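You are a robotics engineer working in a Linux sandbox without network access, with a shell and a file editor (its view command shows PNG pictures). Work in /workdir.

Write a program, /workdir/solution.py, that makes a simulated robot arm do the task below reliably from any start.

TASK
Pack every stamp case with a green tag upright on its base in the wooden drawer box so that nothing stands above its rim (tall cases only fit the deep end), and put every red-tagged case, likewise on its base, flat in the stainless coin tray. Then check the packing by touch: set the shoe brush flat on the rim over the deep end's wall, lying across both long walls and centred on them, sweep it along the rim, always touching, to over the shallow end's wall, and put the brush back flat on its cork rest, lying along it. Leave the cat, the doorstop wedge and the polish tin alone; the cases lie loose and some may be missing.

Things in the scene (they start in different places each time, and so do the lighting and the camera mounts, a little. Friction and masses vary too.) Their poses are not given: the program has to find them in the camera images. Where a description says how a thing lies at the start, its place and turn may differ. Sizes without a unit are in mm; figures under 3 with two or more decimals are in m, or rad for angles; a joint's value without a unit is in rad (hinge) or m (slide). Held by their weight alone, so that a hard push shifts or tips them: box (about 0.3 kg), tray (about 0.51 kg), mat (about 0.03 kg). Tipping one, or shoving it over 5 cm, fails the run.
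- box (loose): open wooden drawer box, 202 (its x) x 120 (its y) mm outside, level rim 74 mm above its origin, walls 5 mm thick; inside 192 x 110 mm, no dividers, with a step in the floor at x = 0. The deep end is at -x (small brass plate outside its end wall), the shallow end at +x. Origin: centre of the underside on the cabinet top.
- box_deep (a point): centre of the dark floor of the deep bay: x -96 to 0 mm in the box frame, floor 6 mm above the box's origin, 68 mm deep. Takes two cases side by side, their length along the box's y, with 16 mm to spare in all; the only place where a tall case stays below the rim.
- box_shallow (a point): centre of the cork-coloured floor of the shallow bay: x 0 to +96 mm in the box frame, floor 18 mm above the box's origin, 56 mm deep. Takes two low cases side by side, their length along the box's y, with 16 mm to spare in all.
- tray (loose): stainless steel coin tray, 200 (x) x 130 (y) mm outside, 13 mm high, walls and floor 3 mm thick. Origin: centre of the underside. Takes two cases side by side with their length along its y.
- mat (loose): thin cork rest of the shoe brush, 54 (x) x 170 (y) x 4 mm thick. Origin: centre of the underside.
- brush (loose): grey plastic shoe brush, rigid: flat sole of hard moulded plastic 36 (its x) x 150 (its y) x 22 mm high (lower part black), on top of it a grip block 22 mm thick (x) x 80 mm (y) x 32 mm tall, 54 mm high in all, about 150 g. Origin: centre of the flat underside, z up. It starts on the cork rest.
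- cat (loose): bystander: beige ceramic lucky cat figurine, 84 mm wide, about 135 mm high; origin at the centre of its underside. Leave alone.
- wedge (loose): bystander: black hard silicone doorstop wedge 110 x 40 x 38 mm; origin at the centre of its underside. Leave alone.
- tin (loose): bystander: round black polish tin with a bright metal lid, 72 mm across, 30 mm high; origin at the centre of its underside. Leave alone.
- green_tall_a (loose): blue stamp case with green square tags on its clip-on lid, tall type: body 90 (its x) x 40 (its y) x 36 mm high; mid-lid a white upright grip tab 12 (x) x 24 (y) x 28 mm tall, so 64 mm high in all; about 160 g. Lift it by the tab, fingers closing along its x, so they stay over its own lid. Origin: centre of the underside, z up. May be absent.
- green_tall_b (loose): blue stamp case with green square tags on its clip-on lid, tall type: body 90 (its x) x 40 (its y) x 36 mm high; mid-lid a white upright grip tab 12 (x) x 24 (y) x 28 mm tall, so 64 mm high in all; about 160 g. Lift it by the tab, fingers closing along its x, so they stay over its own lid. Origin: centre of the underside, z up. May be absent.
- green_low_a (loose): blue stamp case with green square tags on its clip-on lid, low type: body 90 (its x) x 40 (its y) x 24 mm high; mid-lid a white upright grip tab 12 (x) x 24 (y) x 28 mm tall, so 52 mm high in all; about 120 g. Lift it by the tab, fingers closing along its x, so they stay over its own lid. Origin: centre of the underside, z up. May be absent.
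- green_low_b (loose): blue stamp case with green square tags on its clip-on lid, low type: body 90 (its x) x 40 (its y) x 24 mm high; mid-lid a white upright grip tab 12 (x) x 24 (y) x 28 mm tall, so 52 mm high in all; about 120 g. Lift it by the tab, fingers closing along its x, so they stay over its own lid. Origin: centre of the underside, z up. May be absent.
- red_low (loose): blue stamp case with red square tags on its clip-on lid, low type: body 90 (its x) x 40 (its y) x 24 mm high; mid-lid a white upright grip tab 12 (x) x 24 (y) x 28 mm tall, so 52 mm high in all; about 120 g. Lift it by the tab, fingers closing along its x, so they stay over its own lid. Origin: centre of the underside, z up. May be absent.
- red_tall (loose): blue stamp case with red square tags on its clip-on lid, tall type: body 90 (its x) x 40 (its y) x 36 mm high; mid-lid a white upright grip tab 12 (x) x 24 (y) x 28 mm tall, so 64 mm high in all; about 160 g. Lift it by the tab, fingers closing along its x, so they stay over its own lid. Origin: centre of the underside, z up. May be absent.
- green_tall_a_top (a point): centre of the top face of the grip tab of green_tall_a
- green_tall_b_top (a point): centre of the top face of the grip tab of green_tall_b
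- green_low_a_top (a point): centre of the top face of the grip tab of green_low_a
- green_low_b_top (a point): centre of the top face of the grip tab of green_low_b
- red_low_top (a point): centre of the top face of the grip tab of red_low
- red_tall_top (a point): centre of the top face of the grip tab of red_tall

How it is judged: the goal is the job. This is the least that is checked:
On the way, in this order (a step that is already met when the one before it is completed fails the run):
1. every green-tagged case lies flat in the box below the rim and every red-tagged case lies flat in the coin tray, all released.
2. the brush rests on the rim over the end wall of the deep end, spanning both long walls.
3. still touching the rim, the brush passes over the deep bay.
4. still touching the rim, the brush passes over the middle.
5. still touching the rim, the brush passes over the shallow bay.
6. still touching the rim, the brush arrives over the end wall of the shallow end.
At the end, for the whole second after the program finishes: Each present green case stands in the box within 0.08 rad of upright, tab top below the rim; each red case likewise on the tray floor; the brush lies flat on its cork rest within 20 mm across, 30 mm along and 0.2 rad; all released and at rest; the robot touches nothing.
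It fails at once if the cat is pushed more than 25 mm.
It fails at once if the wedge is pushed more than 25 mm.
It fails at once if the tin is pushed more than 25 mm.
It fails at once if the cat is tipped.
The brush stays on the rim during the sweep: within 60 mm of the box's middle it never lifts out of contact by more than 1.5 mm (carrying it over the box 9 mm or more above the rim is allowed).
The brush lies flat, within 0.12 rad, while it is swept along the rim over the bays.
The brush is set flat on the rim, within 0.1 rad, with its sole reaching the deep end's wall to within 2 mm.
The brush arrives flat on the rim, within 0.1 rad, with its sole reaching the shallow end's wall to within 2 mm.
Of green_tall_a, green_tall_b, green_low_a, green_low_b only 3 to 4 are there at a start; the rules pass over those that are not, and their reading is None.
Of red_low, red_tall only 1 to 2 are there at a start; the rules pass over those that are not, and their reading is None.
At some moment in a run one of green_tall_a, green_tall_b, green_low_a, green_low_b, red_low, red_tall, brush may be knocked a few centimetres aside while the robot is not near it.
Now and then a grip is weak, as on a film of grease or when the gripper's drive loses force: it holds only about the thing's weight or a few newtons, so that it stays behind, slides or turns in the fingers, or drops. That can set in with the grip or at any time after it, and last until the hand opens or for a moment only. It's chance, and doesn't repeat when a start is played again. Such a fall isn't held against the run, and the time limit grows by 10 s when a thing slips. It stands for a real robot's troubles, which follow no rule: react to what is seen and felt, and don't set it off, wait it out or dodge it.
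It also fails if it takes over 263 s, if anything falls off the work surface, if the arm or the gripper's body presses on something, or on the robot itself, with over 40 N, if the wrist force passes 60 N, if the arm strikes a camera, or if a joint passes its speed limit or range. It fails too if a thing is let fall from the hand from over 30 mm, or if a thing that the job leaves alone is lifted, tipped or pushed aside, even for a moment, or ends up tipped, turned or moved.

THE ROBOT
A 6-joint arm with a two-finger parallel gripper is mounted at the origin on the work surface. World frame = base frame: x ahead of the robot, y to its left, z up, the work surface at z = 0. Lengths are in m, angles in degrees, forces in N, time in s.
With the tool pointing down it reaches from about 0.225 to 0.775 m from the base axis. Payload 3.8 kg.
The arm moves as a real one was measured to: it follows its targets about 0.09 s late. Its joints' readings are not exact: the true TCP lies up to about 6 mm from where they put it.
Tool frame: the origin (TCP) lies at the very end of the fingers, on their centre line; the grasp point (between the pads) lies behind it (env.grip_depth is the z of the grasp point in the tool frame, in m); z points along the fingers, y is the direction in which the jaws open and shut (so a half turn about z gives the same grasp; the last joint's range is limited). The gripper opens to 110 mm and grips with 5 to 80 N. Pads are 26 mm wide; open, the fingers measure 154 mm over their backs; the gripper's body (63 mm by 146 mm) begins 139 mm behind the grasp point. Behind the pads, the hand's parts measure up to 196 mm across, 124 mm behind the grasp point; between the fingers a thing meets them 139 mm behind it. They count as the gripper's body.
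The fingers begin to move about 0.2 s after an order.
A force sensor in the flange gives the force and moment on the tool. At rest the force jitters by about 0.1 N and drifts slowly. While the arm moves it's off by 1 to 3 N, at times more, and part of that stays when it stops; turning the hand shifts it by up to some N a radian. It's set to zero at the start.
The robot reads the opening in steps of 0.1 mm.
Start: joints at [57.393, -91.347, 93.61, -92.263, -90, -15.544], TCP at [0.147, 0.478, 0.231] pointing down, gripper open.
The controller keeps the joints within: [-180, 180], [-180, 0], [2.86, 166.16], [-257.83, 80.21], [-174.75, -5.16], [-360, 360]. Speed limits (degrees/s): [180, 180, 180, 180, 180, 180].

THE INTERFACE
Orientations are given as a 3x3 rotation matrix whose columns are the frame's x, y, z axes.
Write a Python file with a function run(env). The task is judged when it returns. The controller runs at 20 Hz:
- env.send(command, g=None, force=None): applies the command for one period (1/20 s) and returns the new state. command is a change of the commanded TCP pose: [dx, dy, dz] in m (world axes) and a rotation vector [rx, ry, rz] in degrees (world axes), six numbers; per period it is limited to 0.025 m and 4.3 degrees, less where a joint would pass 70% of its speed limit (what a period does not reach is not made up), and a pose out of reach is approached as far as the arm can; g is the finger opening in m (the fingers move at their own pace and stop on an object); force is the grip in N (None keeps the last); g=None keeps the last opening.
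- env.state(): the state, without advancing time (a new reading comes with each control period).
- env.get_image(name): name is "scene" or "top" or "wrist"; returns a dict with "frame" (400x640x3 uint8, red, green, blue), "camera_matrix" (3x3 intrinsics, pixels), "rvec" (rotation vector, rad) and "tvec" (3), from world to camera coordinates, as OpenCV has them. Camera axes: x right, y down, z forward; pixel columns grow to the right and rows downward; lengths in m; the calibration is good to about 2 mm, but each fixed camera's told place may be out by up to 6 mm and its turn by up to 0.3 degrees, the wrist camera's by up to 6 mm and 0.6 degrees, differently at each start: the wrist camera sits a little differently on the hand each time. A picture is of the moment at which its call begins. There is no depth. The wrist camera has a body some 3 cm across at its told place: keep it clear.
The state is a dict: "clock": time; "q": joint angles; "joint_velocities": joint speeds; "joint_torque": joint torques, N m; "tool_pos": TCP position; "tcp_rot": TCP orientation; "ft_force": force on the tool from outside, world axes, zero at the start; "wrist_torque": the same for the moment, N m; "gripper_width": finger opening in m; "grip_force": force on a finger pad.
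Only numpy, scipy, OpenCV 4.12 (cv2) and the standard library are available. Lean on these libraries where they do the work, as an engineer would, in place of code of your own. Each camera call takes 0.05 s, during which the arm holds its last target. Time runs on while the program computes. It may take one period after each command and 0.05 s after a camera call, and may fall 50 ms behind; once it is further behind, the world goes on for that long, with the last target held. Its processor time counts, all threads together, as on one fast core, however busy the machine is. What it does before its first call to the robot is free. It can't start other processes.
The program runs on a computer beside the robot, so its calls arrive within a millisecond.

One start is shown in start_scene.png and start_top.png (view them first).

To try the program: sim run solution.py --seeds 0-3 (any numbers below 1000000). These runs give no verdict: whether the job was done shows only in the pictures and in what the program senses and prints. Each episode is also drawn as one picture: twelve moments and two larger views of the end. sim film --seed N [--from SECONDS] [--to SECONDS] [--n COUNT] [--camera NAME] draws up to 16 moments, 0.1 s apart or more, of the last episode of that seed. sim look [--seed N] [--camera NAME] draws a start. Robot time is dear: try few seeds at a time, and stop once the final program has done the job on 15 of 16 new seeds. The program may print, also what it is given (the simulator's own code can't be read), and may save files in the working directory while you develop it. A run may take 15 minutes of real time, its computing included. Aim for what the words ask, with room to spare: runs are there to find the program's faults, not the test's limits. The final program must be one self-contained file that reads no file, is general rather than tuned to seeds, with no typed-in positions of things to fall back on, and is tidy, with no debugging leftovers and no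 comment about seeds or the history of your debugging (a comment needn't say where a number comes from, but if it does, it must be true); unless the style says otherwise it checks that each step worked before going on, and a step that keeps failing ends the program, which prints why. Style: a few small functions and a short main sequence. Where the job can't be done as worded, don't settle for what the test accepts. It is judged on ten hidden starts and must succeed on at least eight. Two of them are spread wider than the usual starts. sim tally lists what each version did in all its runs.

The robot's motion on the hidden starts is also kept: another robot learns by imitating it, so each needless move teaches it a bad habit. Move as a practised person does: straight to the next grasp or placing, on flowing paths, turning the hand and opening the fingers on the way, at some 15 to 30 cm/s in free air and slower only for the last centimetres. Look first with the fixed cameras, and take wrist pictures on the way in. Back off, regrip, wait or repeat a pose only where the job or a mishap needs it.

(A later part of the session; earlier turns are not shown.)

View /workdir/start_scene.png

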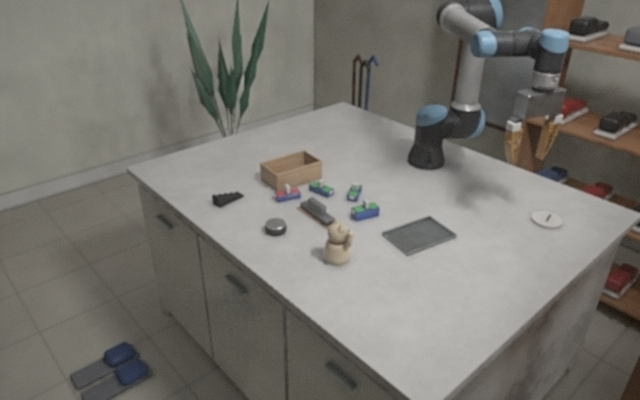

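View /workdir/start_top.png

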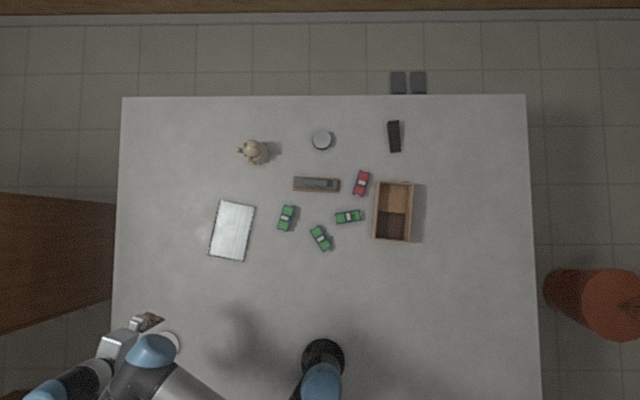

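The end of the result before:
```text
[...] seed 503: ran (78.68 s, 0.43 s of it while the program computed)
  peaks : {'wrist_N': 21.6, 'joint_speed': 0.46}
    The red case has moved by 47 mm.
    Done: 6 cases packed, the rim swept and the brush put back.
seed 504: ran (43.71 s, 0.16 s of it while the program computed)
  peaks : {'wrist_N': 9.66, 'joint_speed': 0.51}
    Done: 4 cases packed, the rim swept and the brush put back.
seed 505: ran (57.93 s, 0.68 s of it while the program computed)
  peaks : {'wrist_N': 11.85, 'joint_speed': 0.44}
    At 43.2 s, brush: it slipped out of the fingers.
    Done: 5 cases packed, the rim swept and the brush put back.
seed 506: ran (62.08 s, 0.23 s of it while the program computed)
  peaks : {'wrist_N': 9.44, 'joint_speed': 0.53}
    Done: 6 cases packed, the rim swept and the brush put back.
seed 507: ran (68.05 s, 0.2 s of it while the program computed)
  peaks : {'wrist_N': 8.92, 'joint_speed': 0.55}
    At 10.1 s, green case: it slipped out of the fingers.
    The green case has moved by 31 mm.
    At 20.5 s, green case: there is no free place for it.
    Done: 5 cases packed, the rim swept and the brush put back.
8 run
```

```bash
cd /workdir; sim run solution.py --seeds 508-515 | grep -vE "printed|drawn" | sed 's/(forces.*limit)//'; sim tally | tail -2; python3 - <<'E'
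import cv2,glob,numpy as np
for name,r in (('o.png',range(500,508)),('o2.png',range(508,516))):
    ims=[]
    for s in r:
        f=sorted(glob.glob(f'pics/film_*_{s}.png'),key=lambda f:int(f.split('_')[1]))[-1]; im=cv2.imread(f)[675:]
        a=cv2.resize(im[:,150:450],None,fx=.8,fy=.8,interpolation=cv2.INTER_AREA); b=cv2.resize(im[110:350,690:1110],(630,360),interpolation=cv2.INTER_CUBIC)
        ims.append(cv2.putText(np.hstack([a,b]),str(s),(5,25),0,.9,(0,255,255),2))
    cv2.imwrite(name,np.vstack([np.hstack(ims[k:k+2]) for k in range(0,8,2)]))
E
sim film --seed 503 --from 40 --to 78 --n 16 --camera top
```

View /workdir/o.png

View /workdir/o2.png

```text
seed 508: ran (53.14 s, 0.54 s of it while the program computed)
  peaks : {'wrist_N': 9.43, 'joint_speed': 0.53}
    Done: 5 cases packed, the rim swept and the brush put back.
seed 509: ran (46.48 s, 0.23 s of it while the program computed)
  peaks : {'wrist_N': 25.01, 'joint_speed': 0.36}
    The green case has moved by 7 mm.
    Done: 4 cases packed, the rim swept and the brush put back.
seed 510: ran (47.23 s, 0.17 s of it while the program computed)
  peaks : {'wrist_N': 9.45, 'joint_speed': 0.52}
    At 10.1 s, green case: it slipped out of the fingers.
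    Done: 4 cases packed, the rim swept and the brush put back.
seed 511: ran (53.17 s, 0.17 s of it while the program computed)
  peaks : {'wrist_N': 9.97, 'joint_speed': 0.55}
    Done: 5 cases packed, the rim swept and the brush put back.
seed 512: ran (59.16 s, 0.16 s of it while the program computed)
  peaks : {'wrist_N': 8.57, 'joint_speed': 0.43}
    At 28.9 s, red case: it slipped out of the fingers.
    The green case has moved by 14 mm.
    Done: 5 cases packed, the rim swept and the brush put back.
seed 513: ran (61.08 s, 0.18 s of it while the program computed)
  peaks : {'wrist_N': 7.84, 'joint_speed': 0.49}
    Done: 6 cases packed, the rim swept and the brush put back.
seed 514: ran (62.57 s, 0.17 s of it while the program computed)
  peaks : {'wrist_N': 27.46, 'joint_speed': 0.54}
    Done: 6 cases packed, the rim swept and the brush put back.
seed 515: ran (65.27 s, 0.17 s of it while the program computed)
  peaks : {'wrist_N': 9.99, 'joint_speed': 0.55}
    The green case has moved by 16 mm.
    At 40.7 s, brush: a case has to be packed again first.
    Done: 5 cases packed, the rim swept and the brush put back.
8 run
version 22, dev.py: 3 runs, on seeds 402,412,414; peak wrist force 11 N, highest fall 0 mm, largest shift of a thing to be left alone 2 mm
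version 23, solution.py as it stands: 16 runs, on seeds 500-515; peak wrist force 28 N, highest fall 0 mm, largest shift of a thing to be left alone 17 mm
picture: /workdir/pics/part_2_503.png
```

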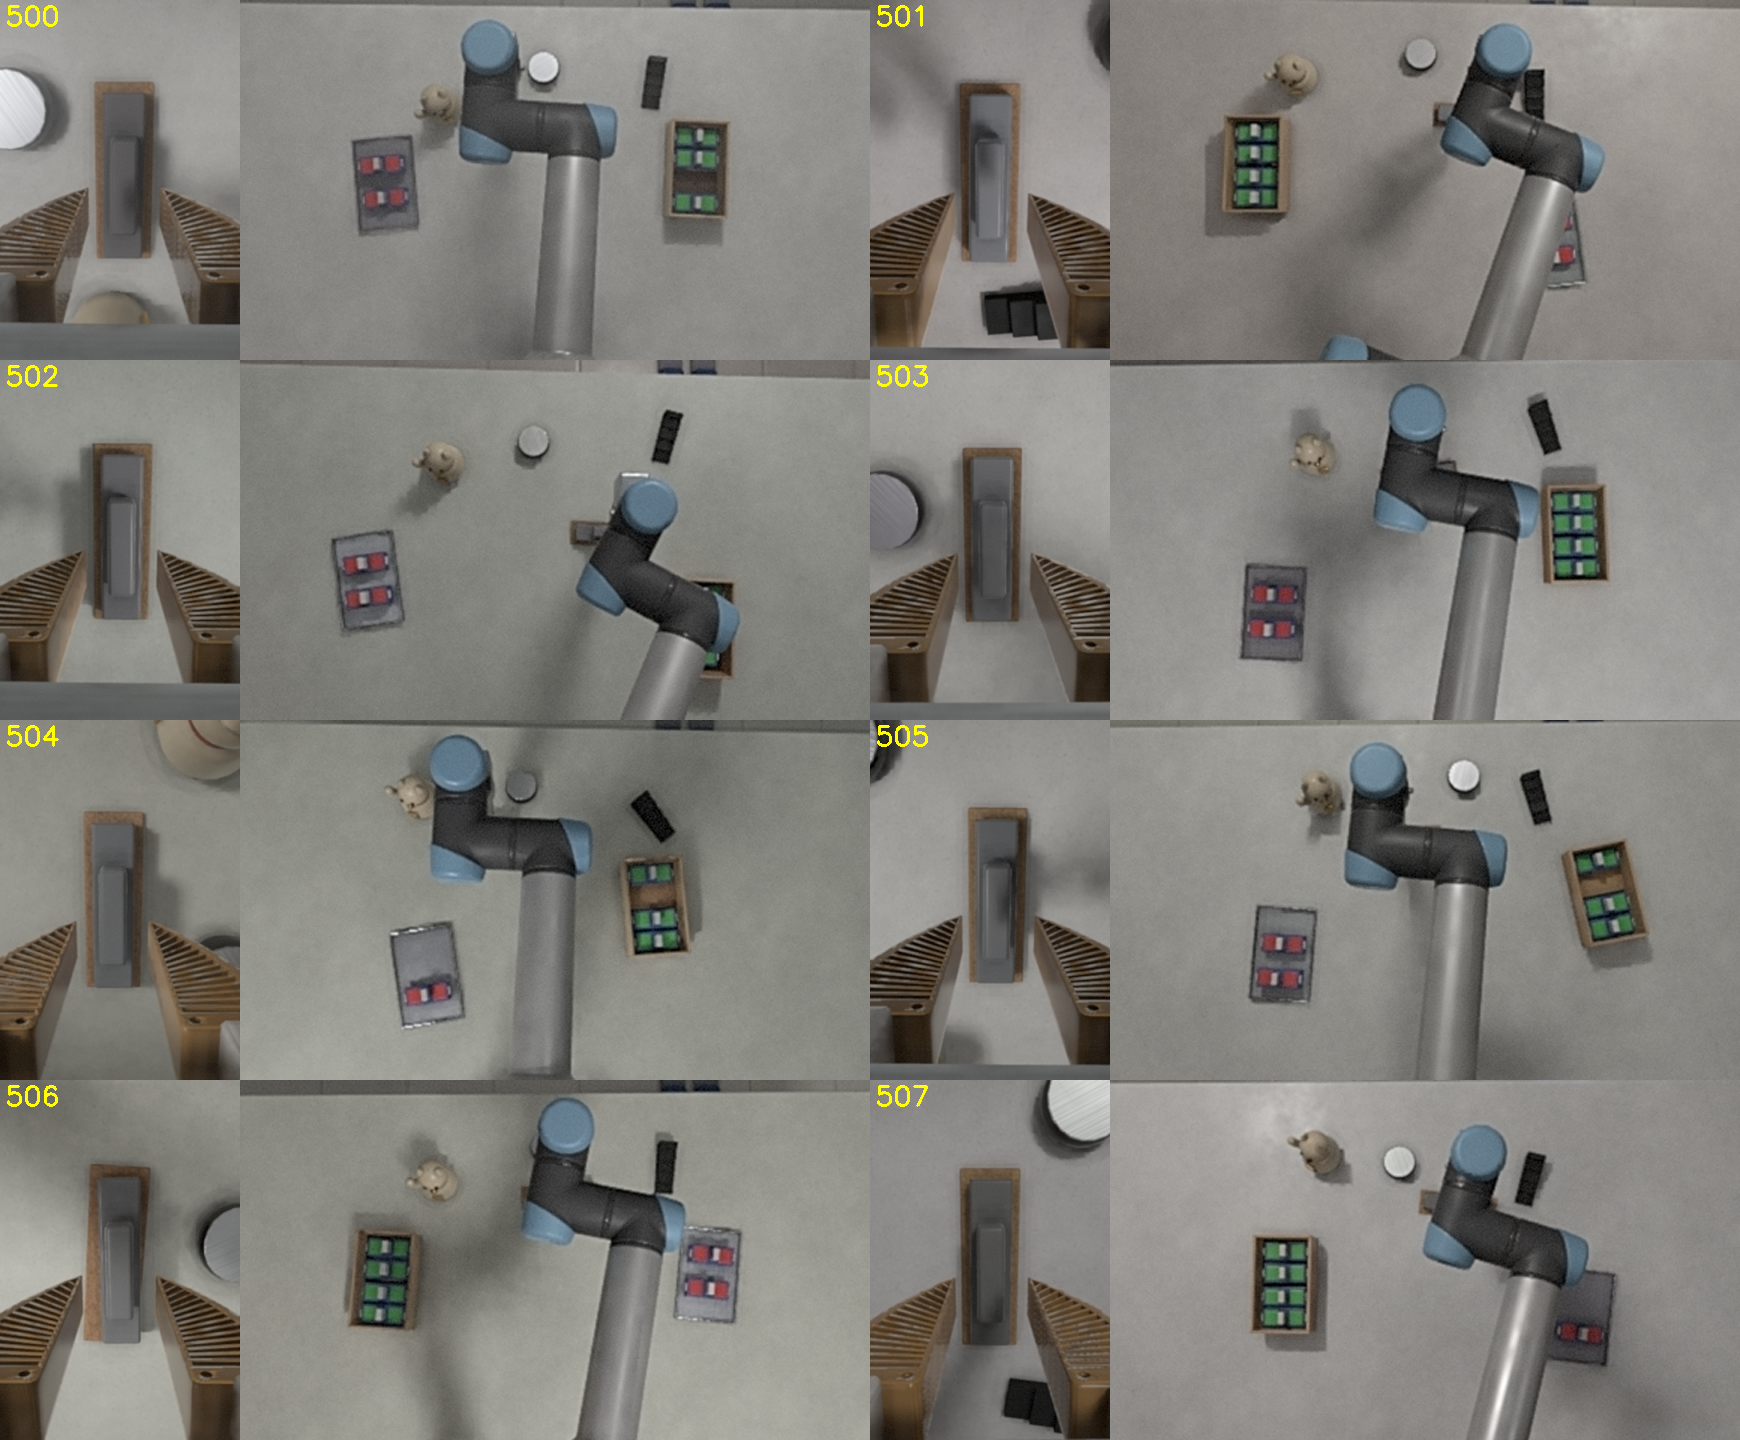

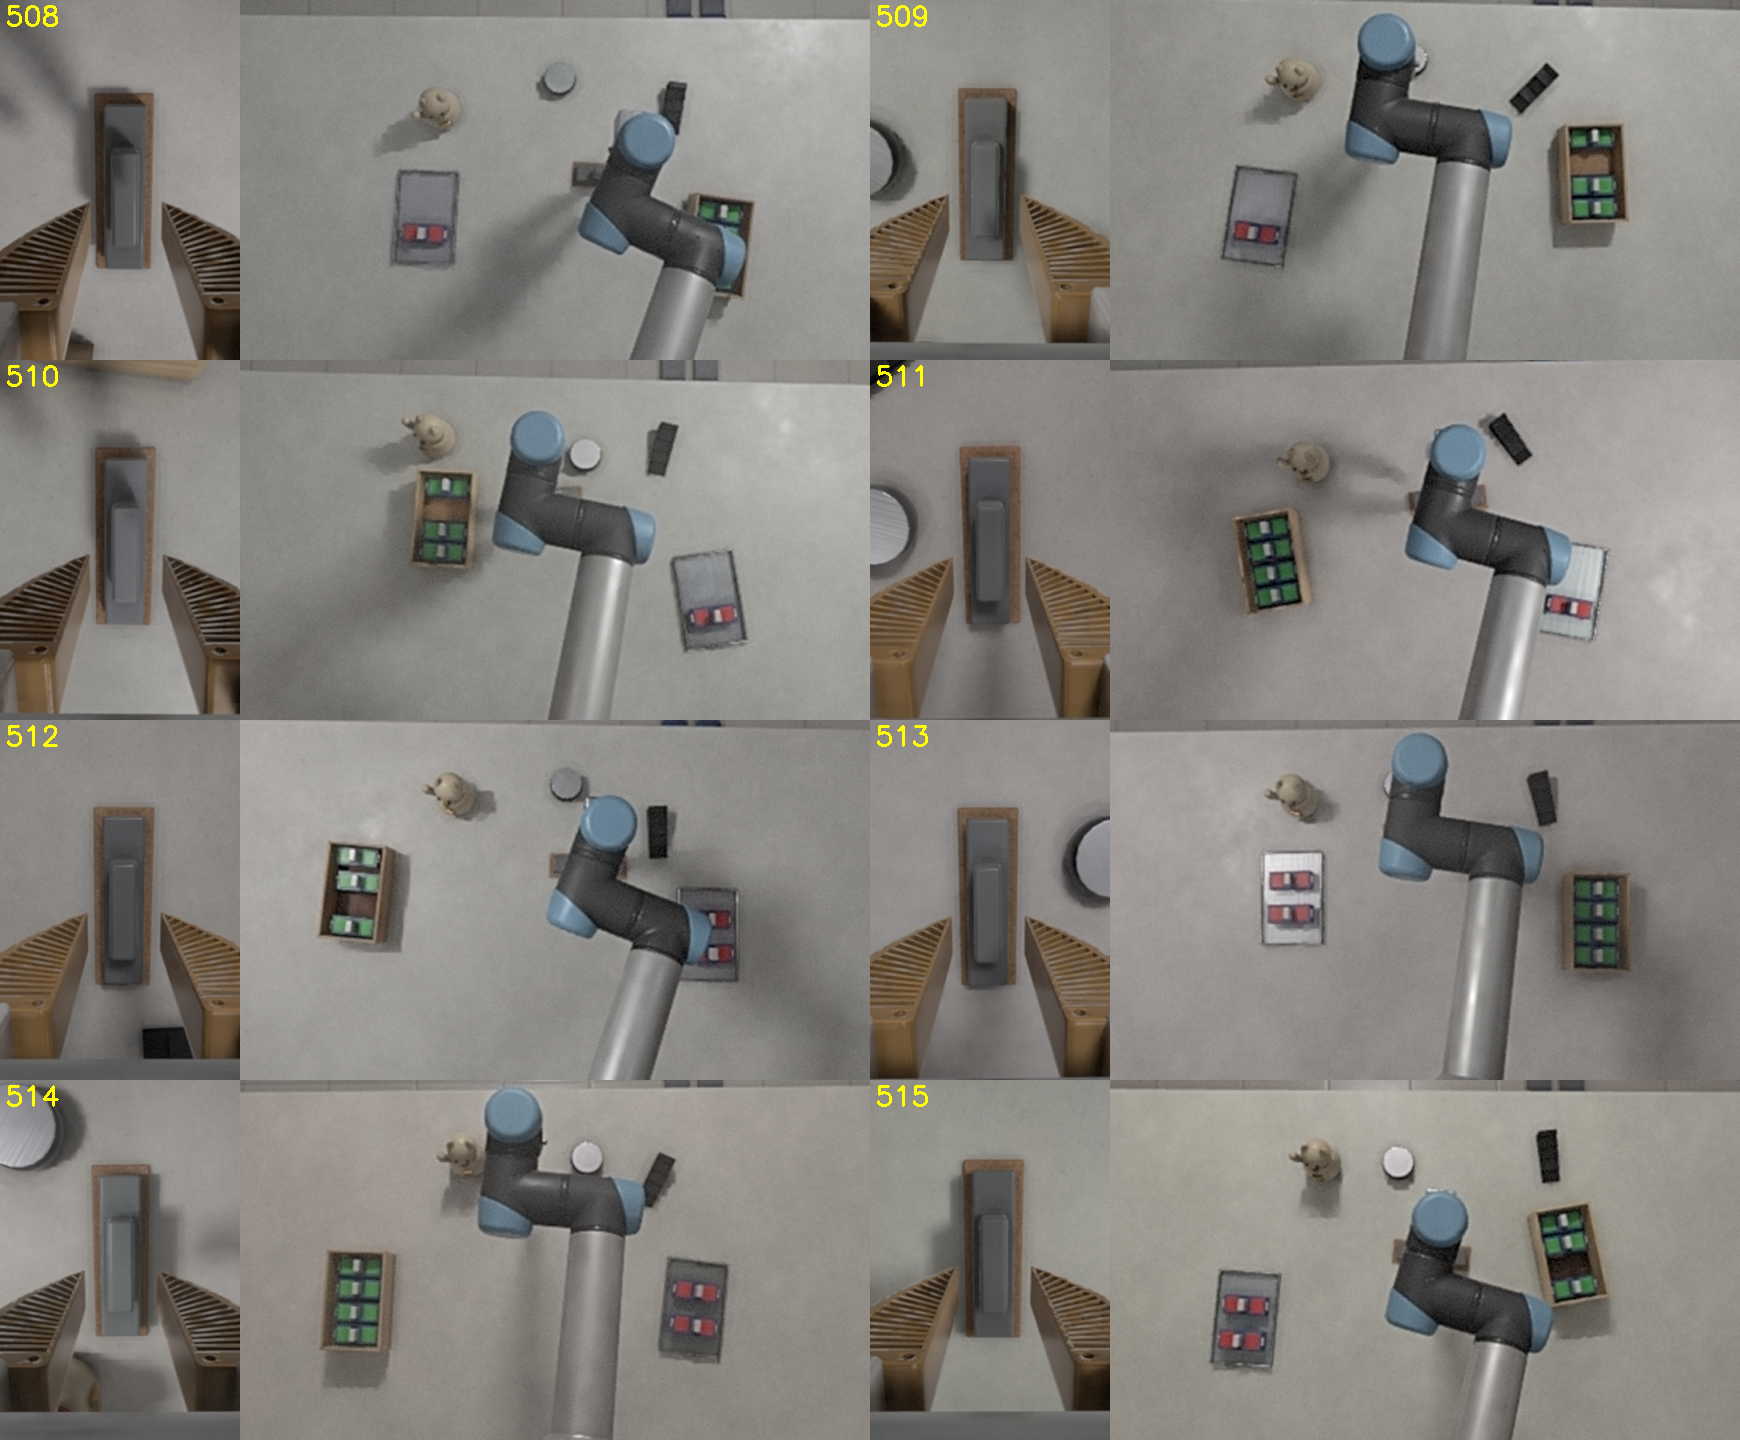

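```bash
cd /workdir; python3 - <<'E'
import subprocess,cv2,numpy as np,re
ims=[]
for s in range(500,516):
    out=subprocess.run(f'sim film --seed {s} --n 16 --camera top',shell=True,capture_output=True,text=True).stdout
    im=cv2.imread(re.search(r'/\S+png',out)[0]); h,w=im.shape[0]//4,im.shape[1]//4
    fr=[im[r*h:(r+1)*h,c*w:(c+1)*w].astype('f4') for r in range(4) for c in range(4)]
    a=fr[0]; late=np.array(fr[9:]); d=np.percentile(np.abs(late-a).max(3),30,axis=0)
    v=a.copy(); v[...,2]=np.clip(v[...,2]+3*d,0,255); v[...,0]=np.clip(v[...,0]-d,0,255)
    ims.append(cv2.putText(cv2.resize(np.uint8(v[55:135,70:230]),None,fx=3,fy=3,interpolation=cv2.INTER_CUBIC),str(s),(3,22),0,.8,(0,255,255),2))
cv2.imwrite('o.png',np.vstack([np.hstack(ims[k:k+4]) for k in range(0,16,4)]))
E
```

View /workdir/o.png

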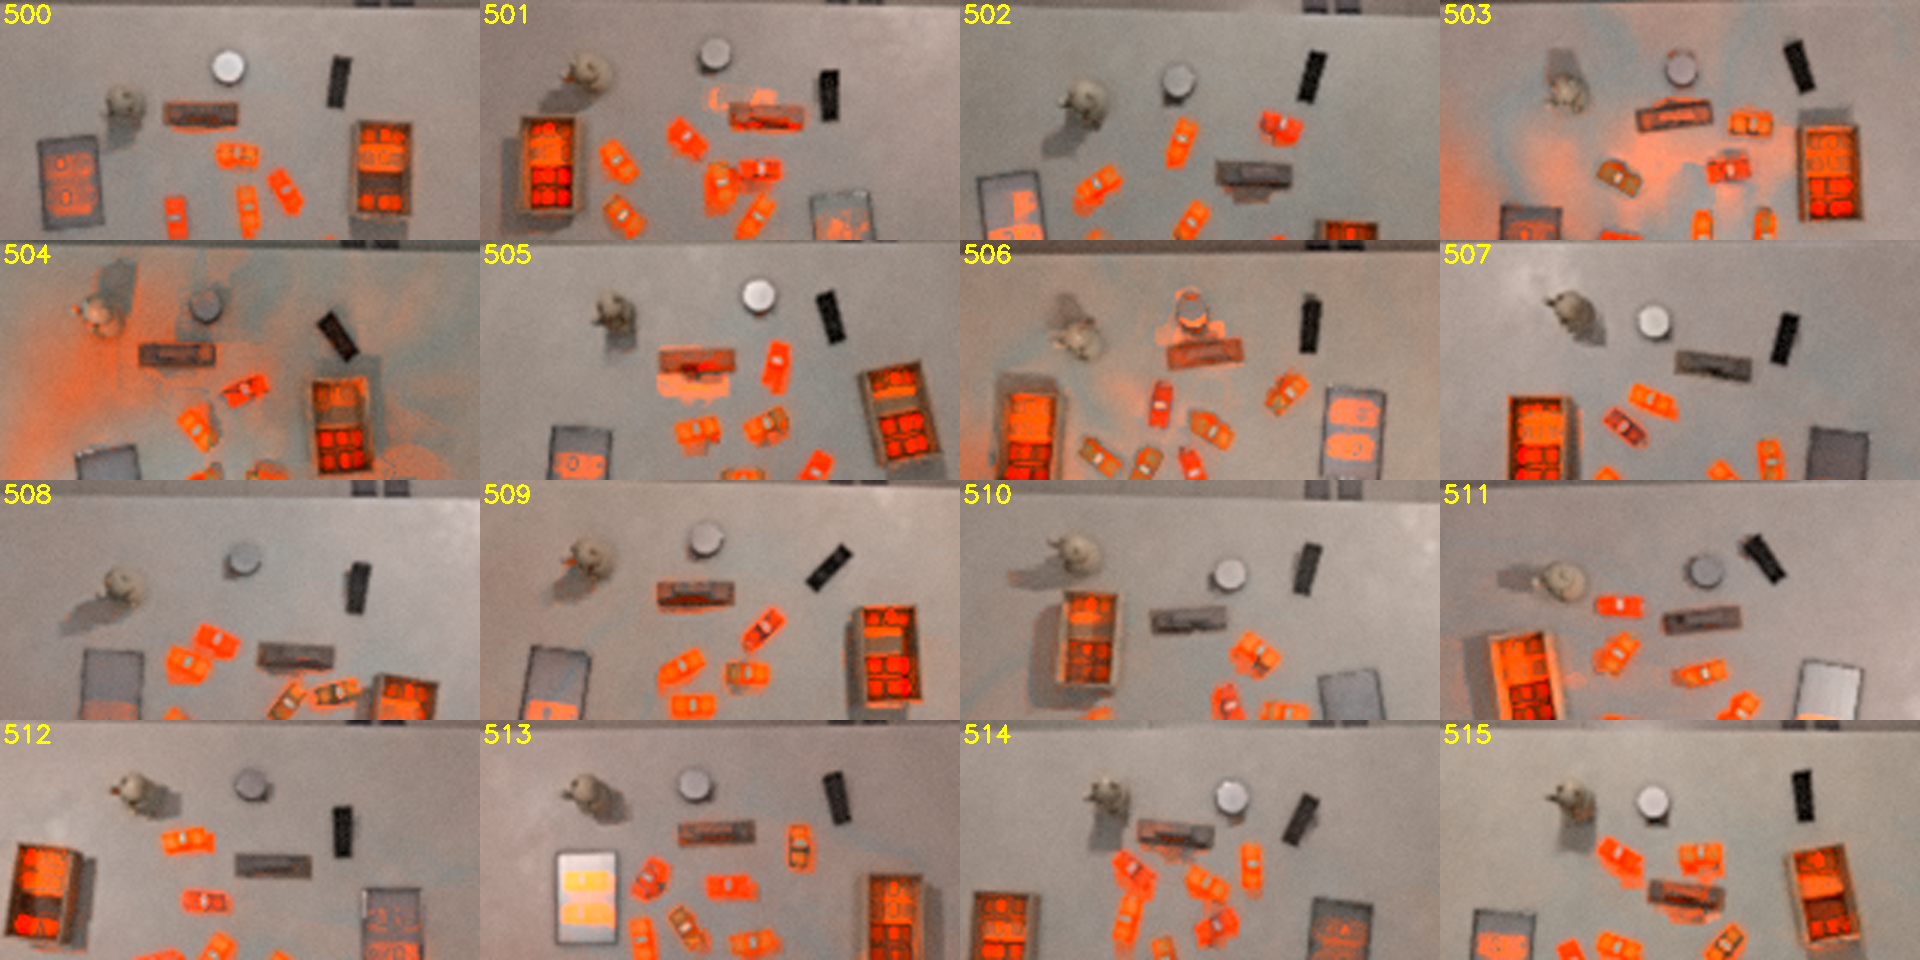

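```bash
cd /workdir; python3 - <<'E'
import subprocess,cv2,numpy as np,re
rows=[]
for s in (506,503):
    out=subprocess.run(f'sim film --seed {s} --n 16 --camera top',shell=True,capture_output=True,text=True).stdout
    im=cv2.imread(re.search(r'/\S+png',out)[0]); h,w=im.shape[0]//4,im.shape[1]//4; fr=[]
    for r in range(4):
        for c in range(4):
            f=im[r*h:(r+1)*h,c*w:(c+1)*w]; z=cv2.resize(f[60:140,120:180],None,fx=4,fy=4,interpolation=cv2.INTER_CUBIC); z[:14,:70]=f[:14,:70]
            y=int((78 if s==503 else 79)-60)*4; cv2.line(z,(0,y),(50,y),(0,255,255),1); fr.append(z)
    rows+=[np.hstack(fr[:8]),np.hstack(fr[8:])]
cv2.imwrite('o.png',np.vstack(rows))
E
```

View /workdir/o.png

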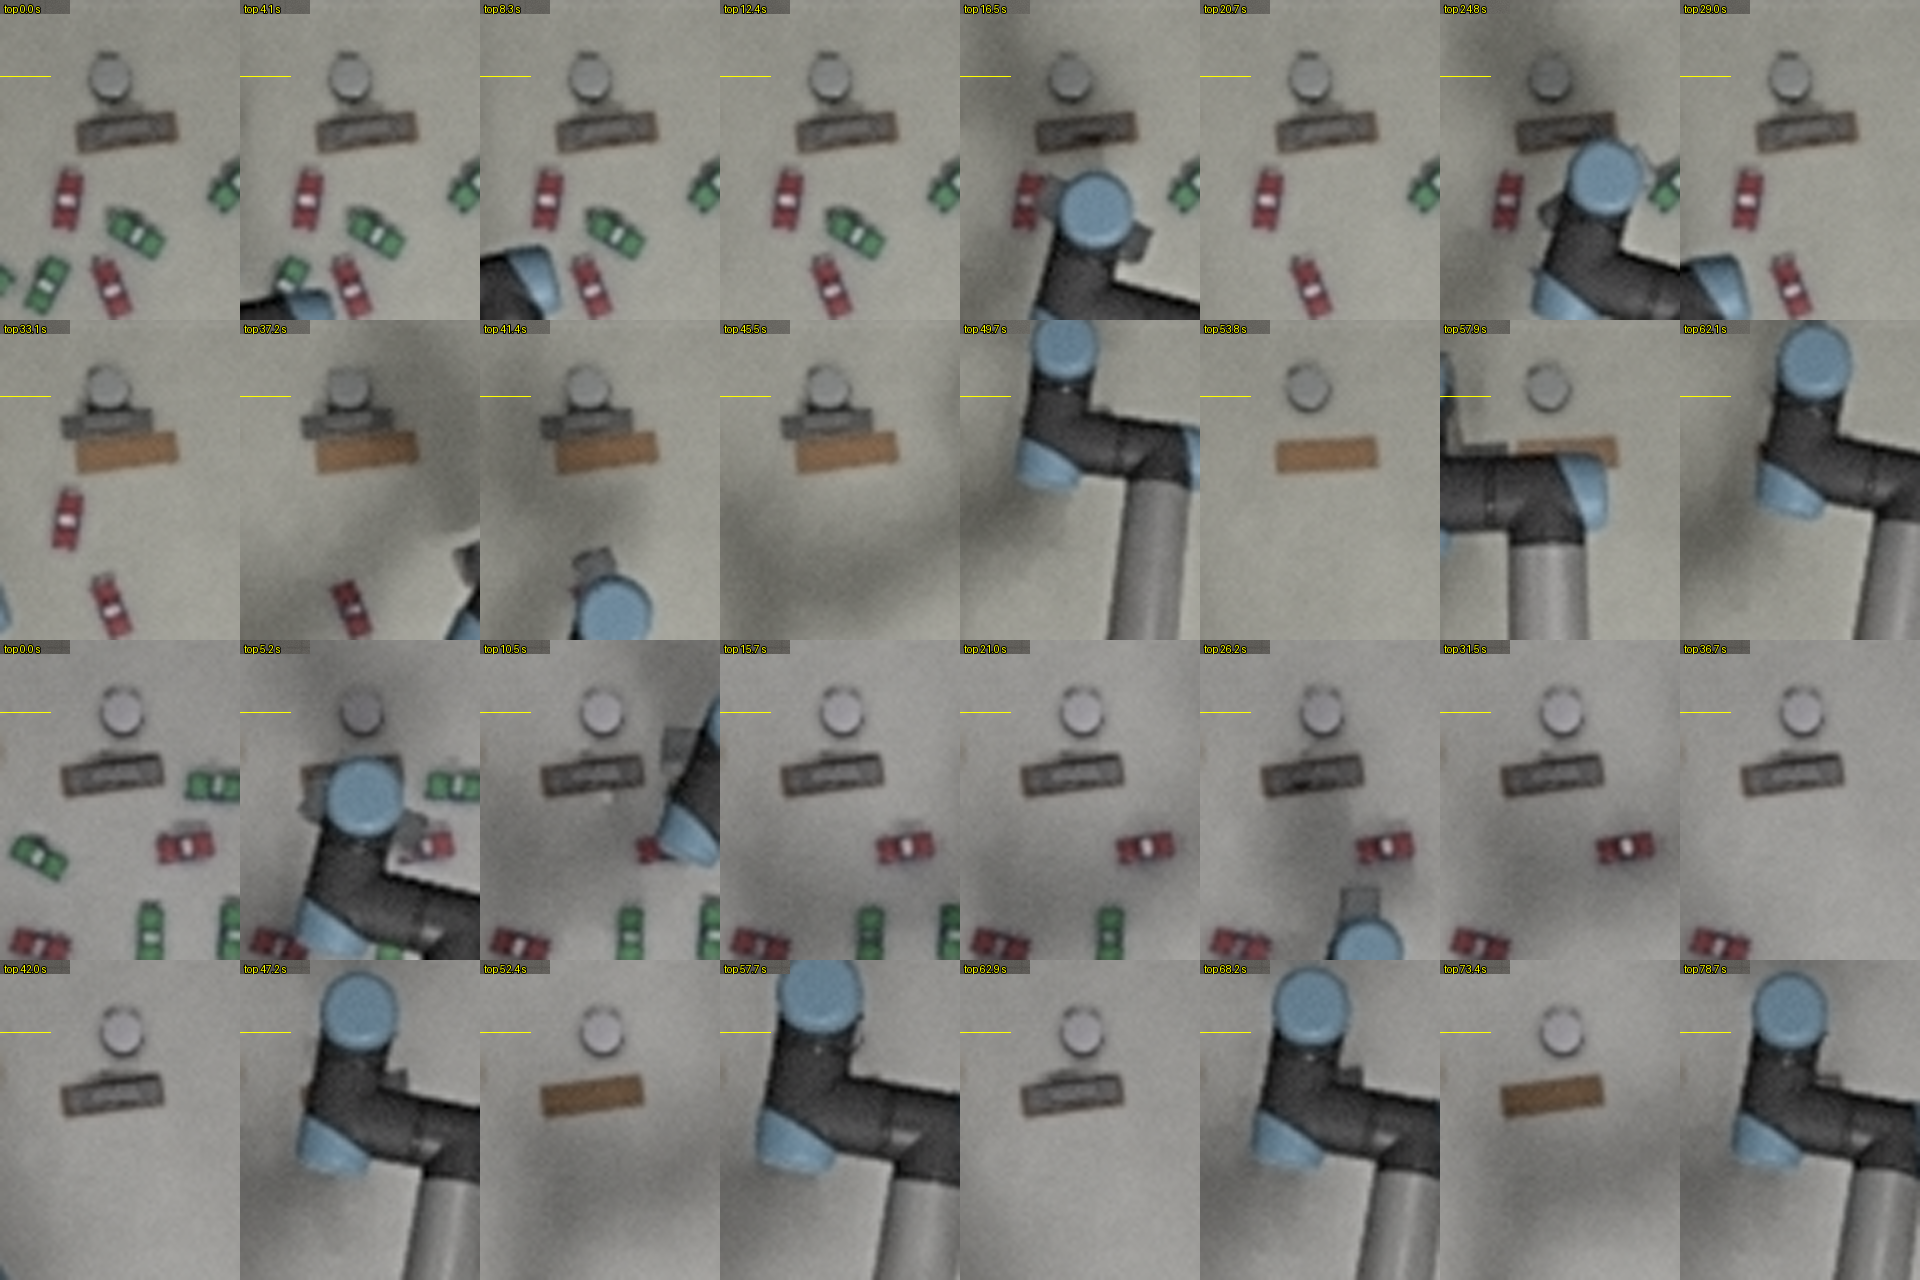

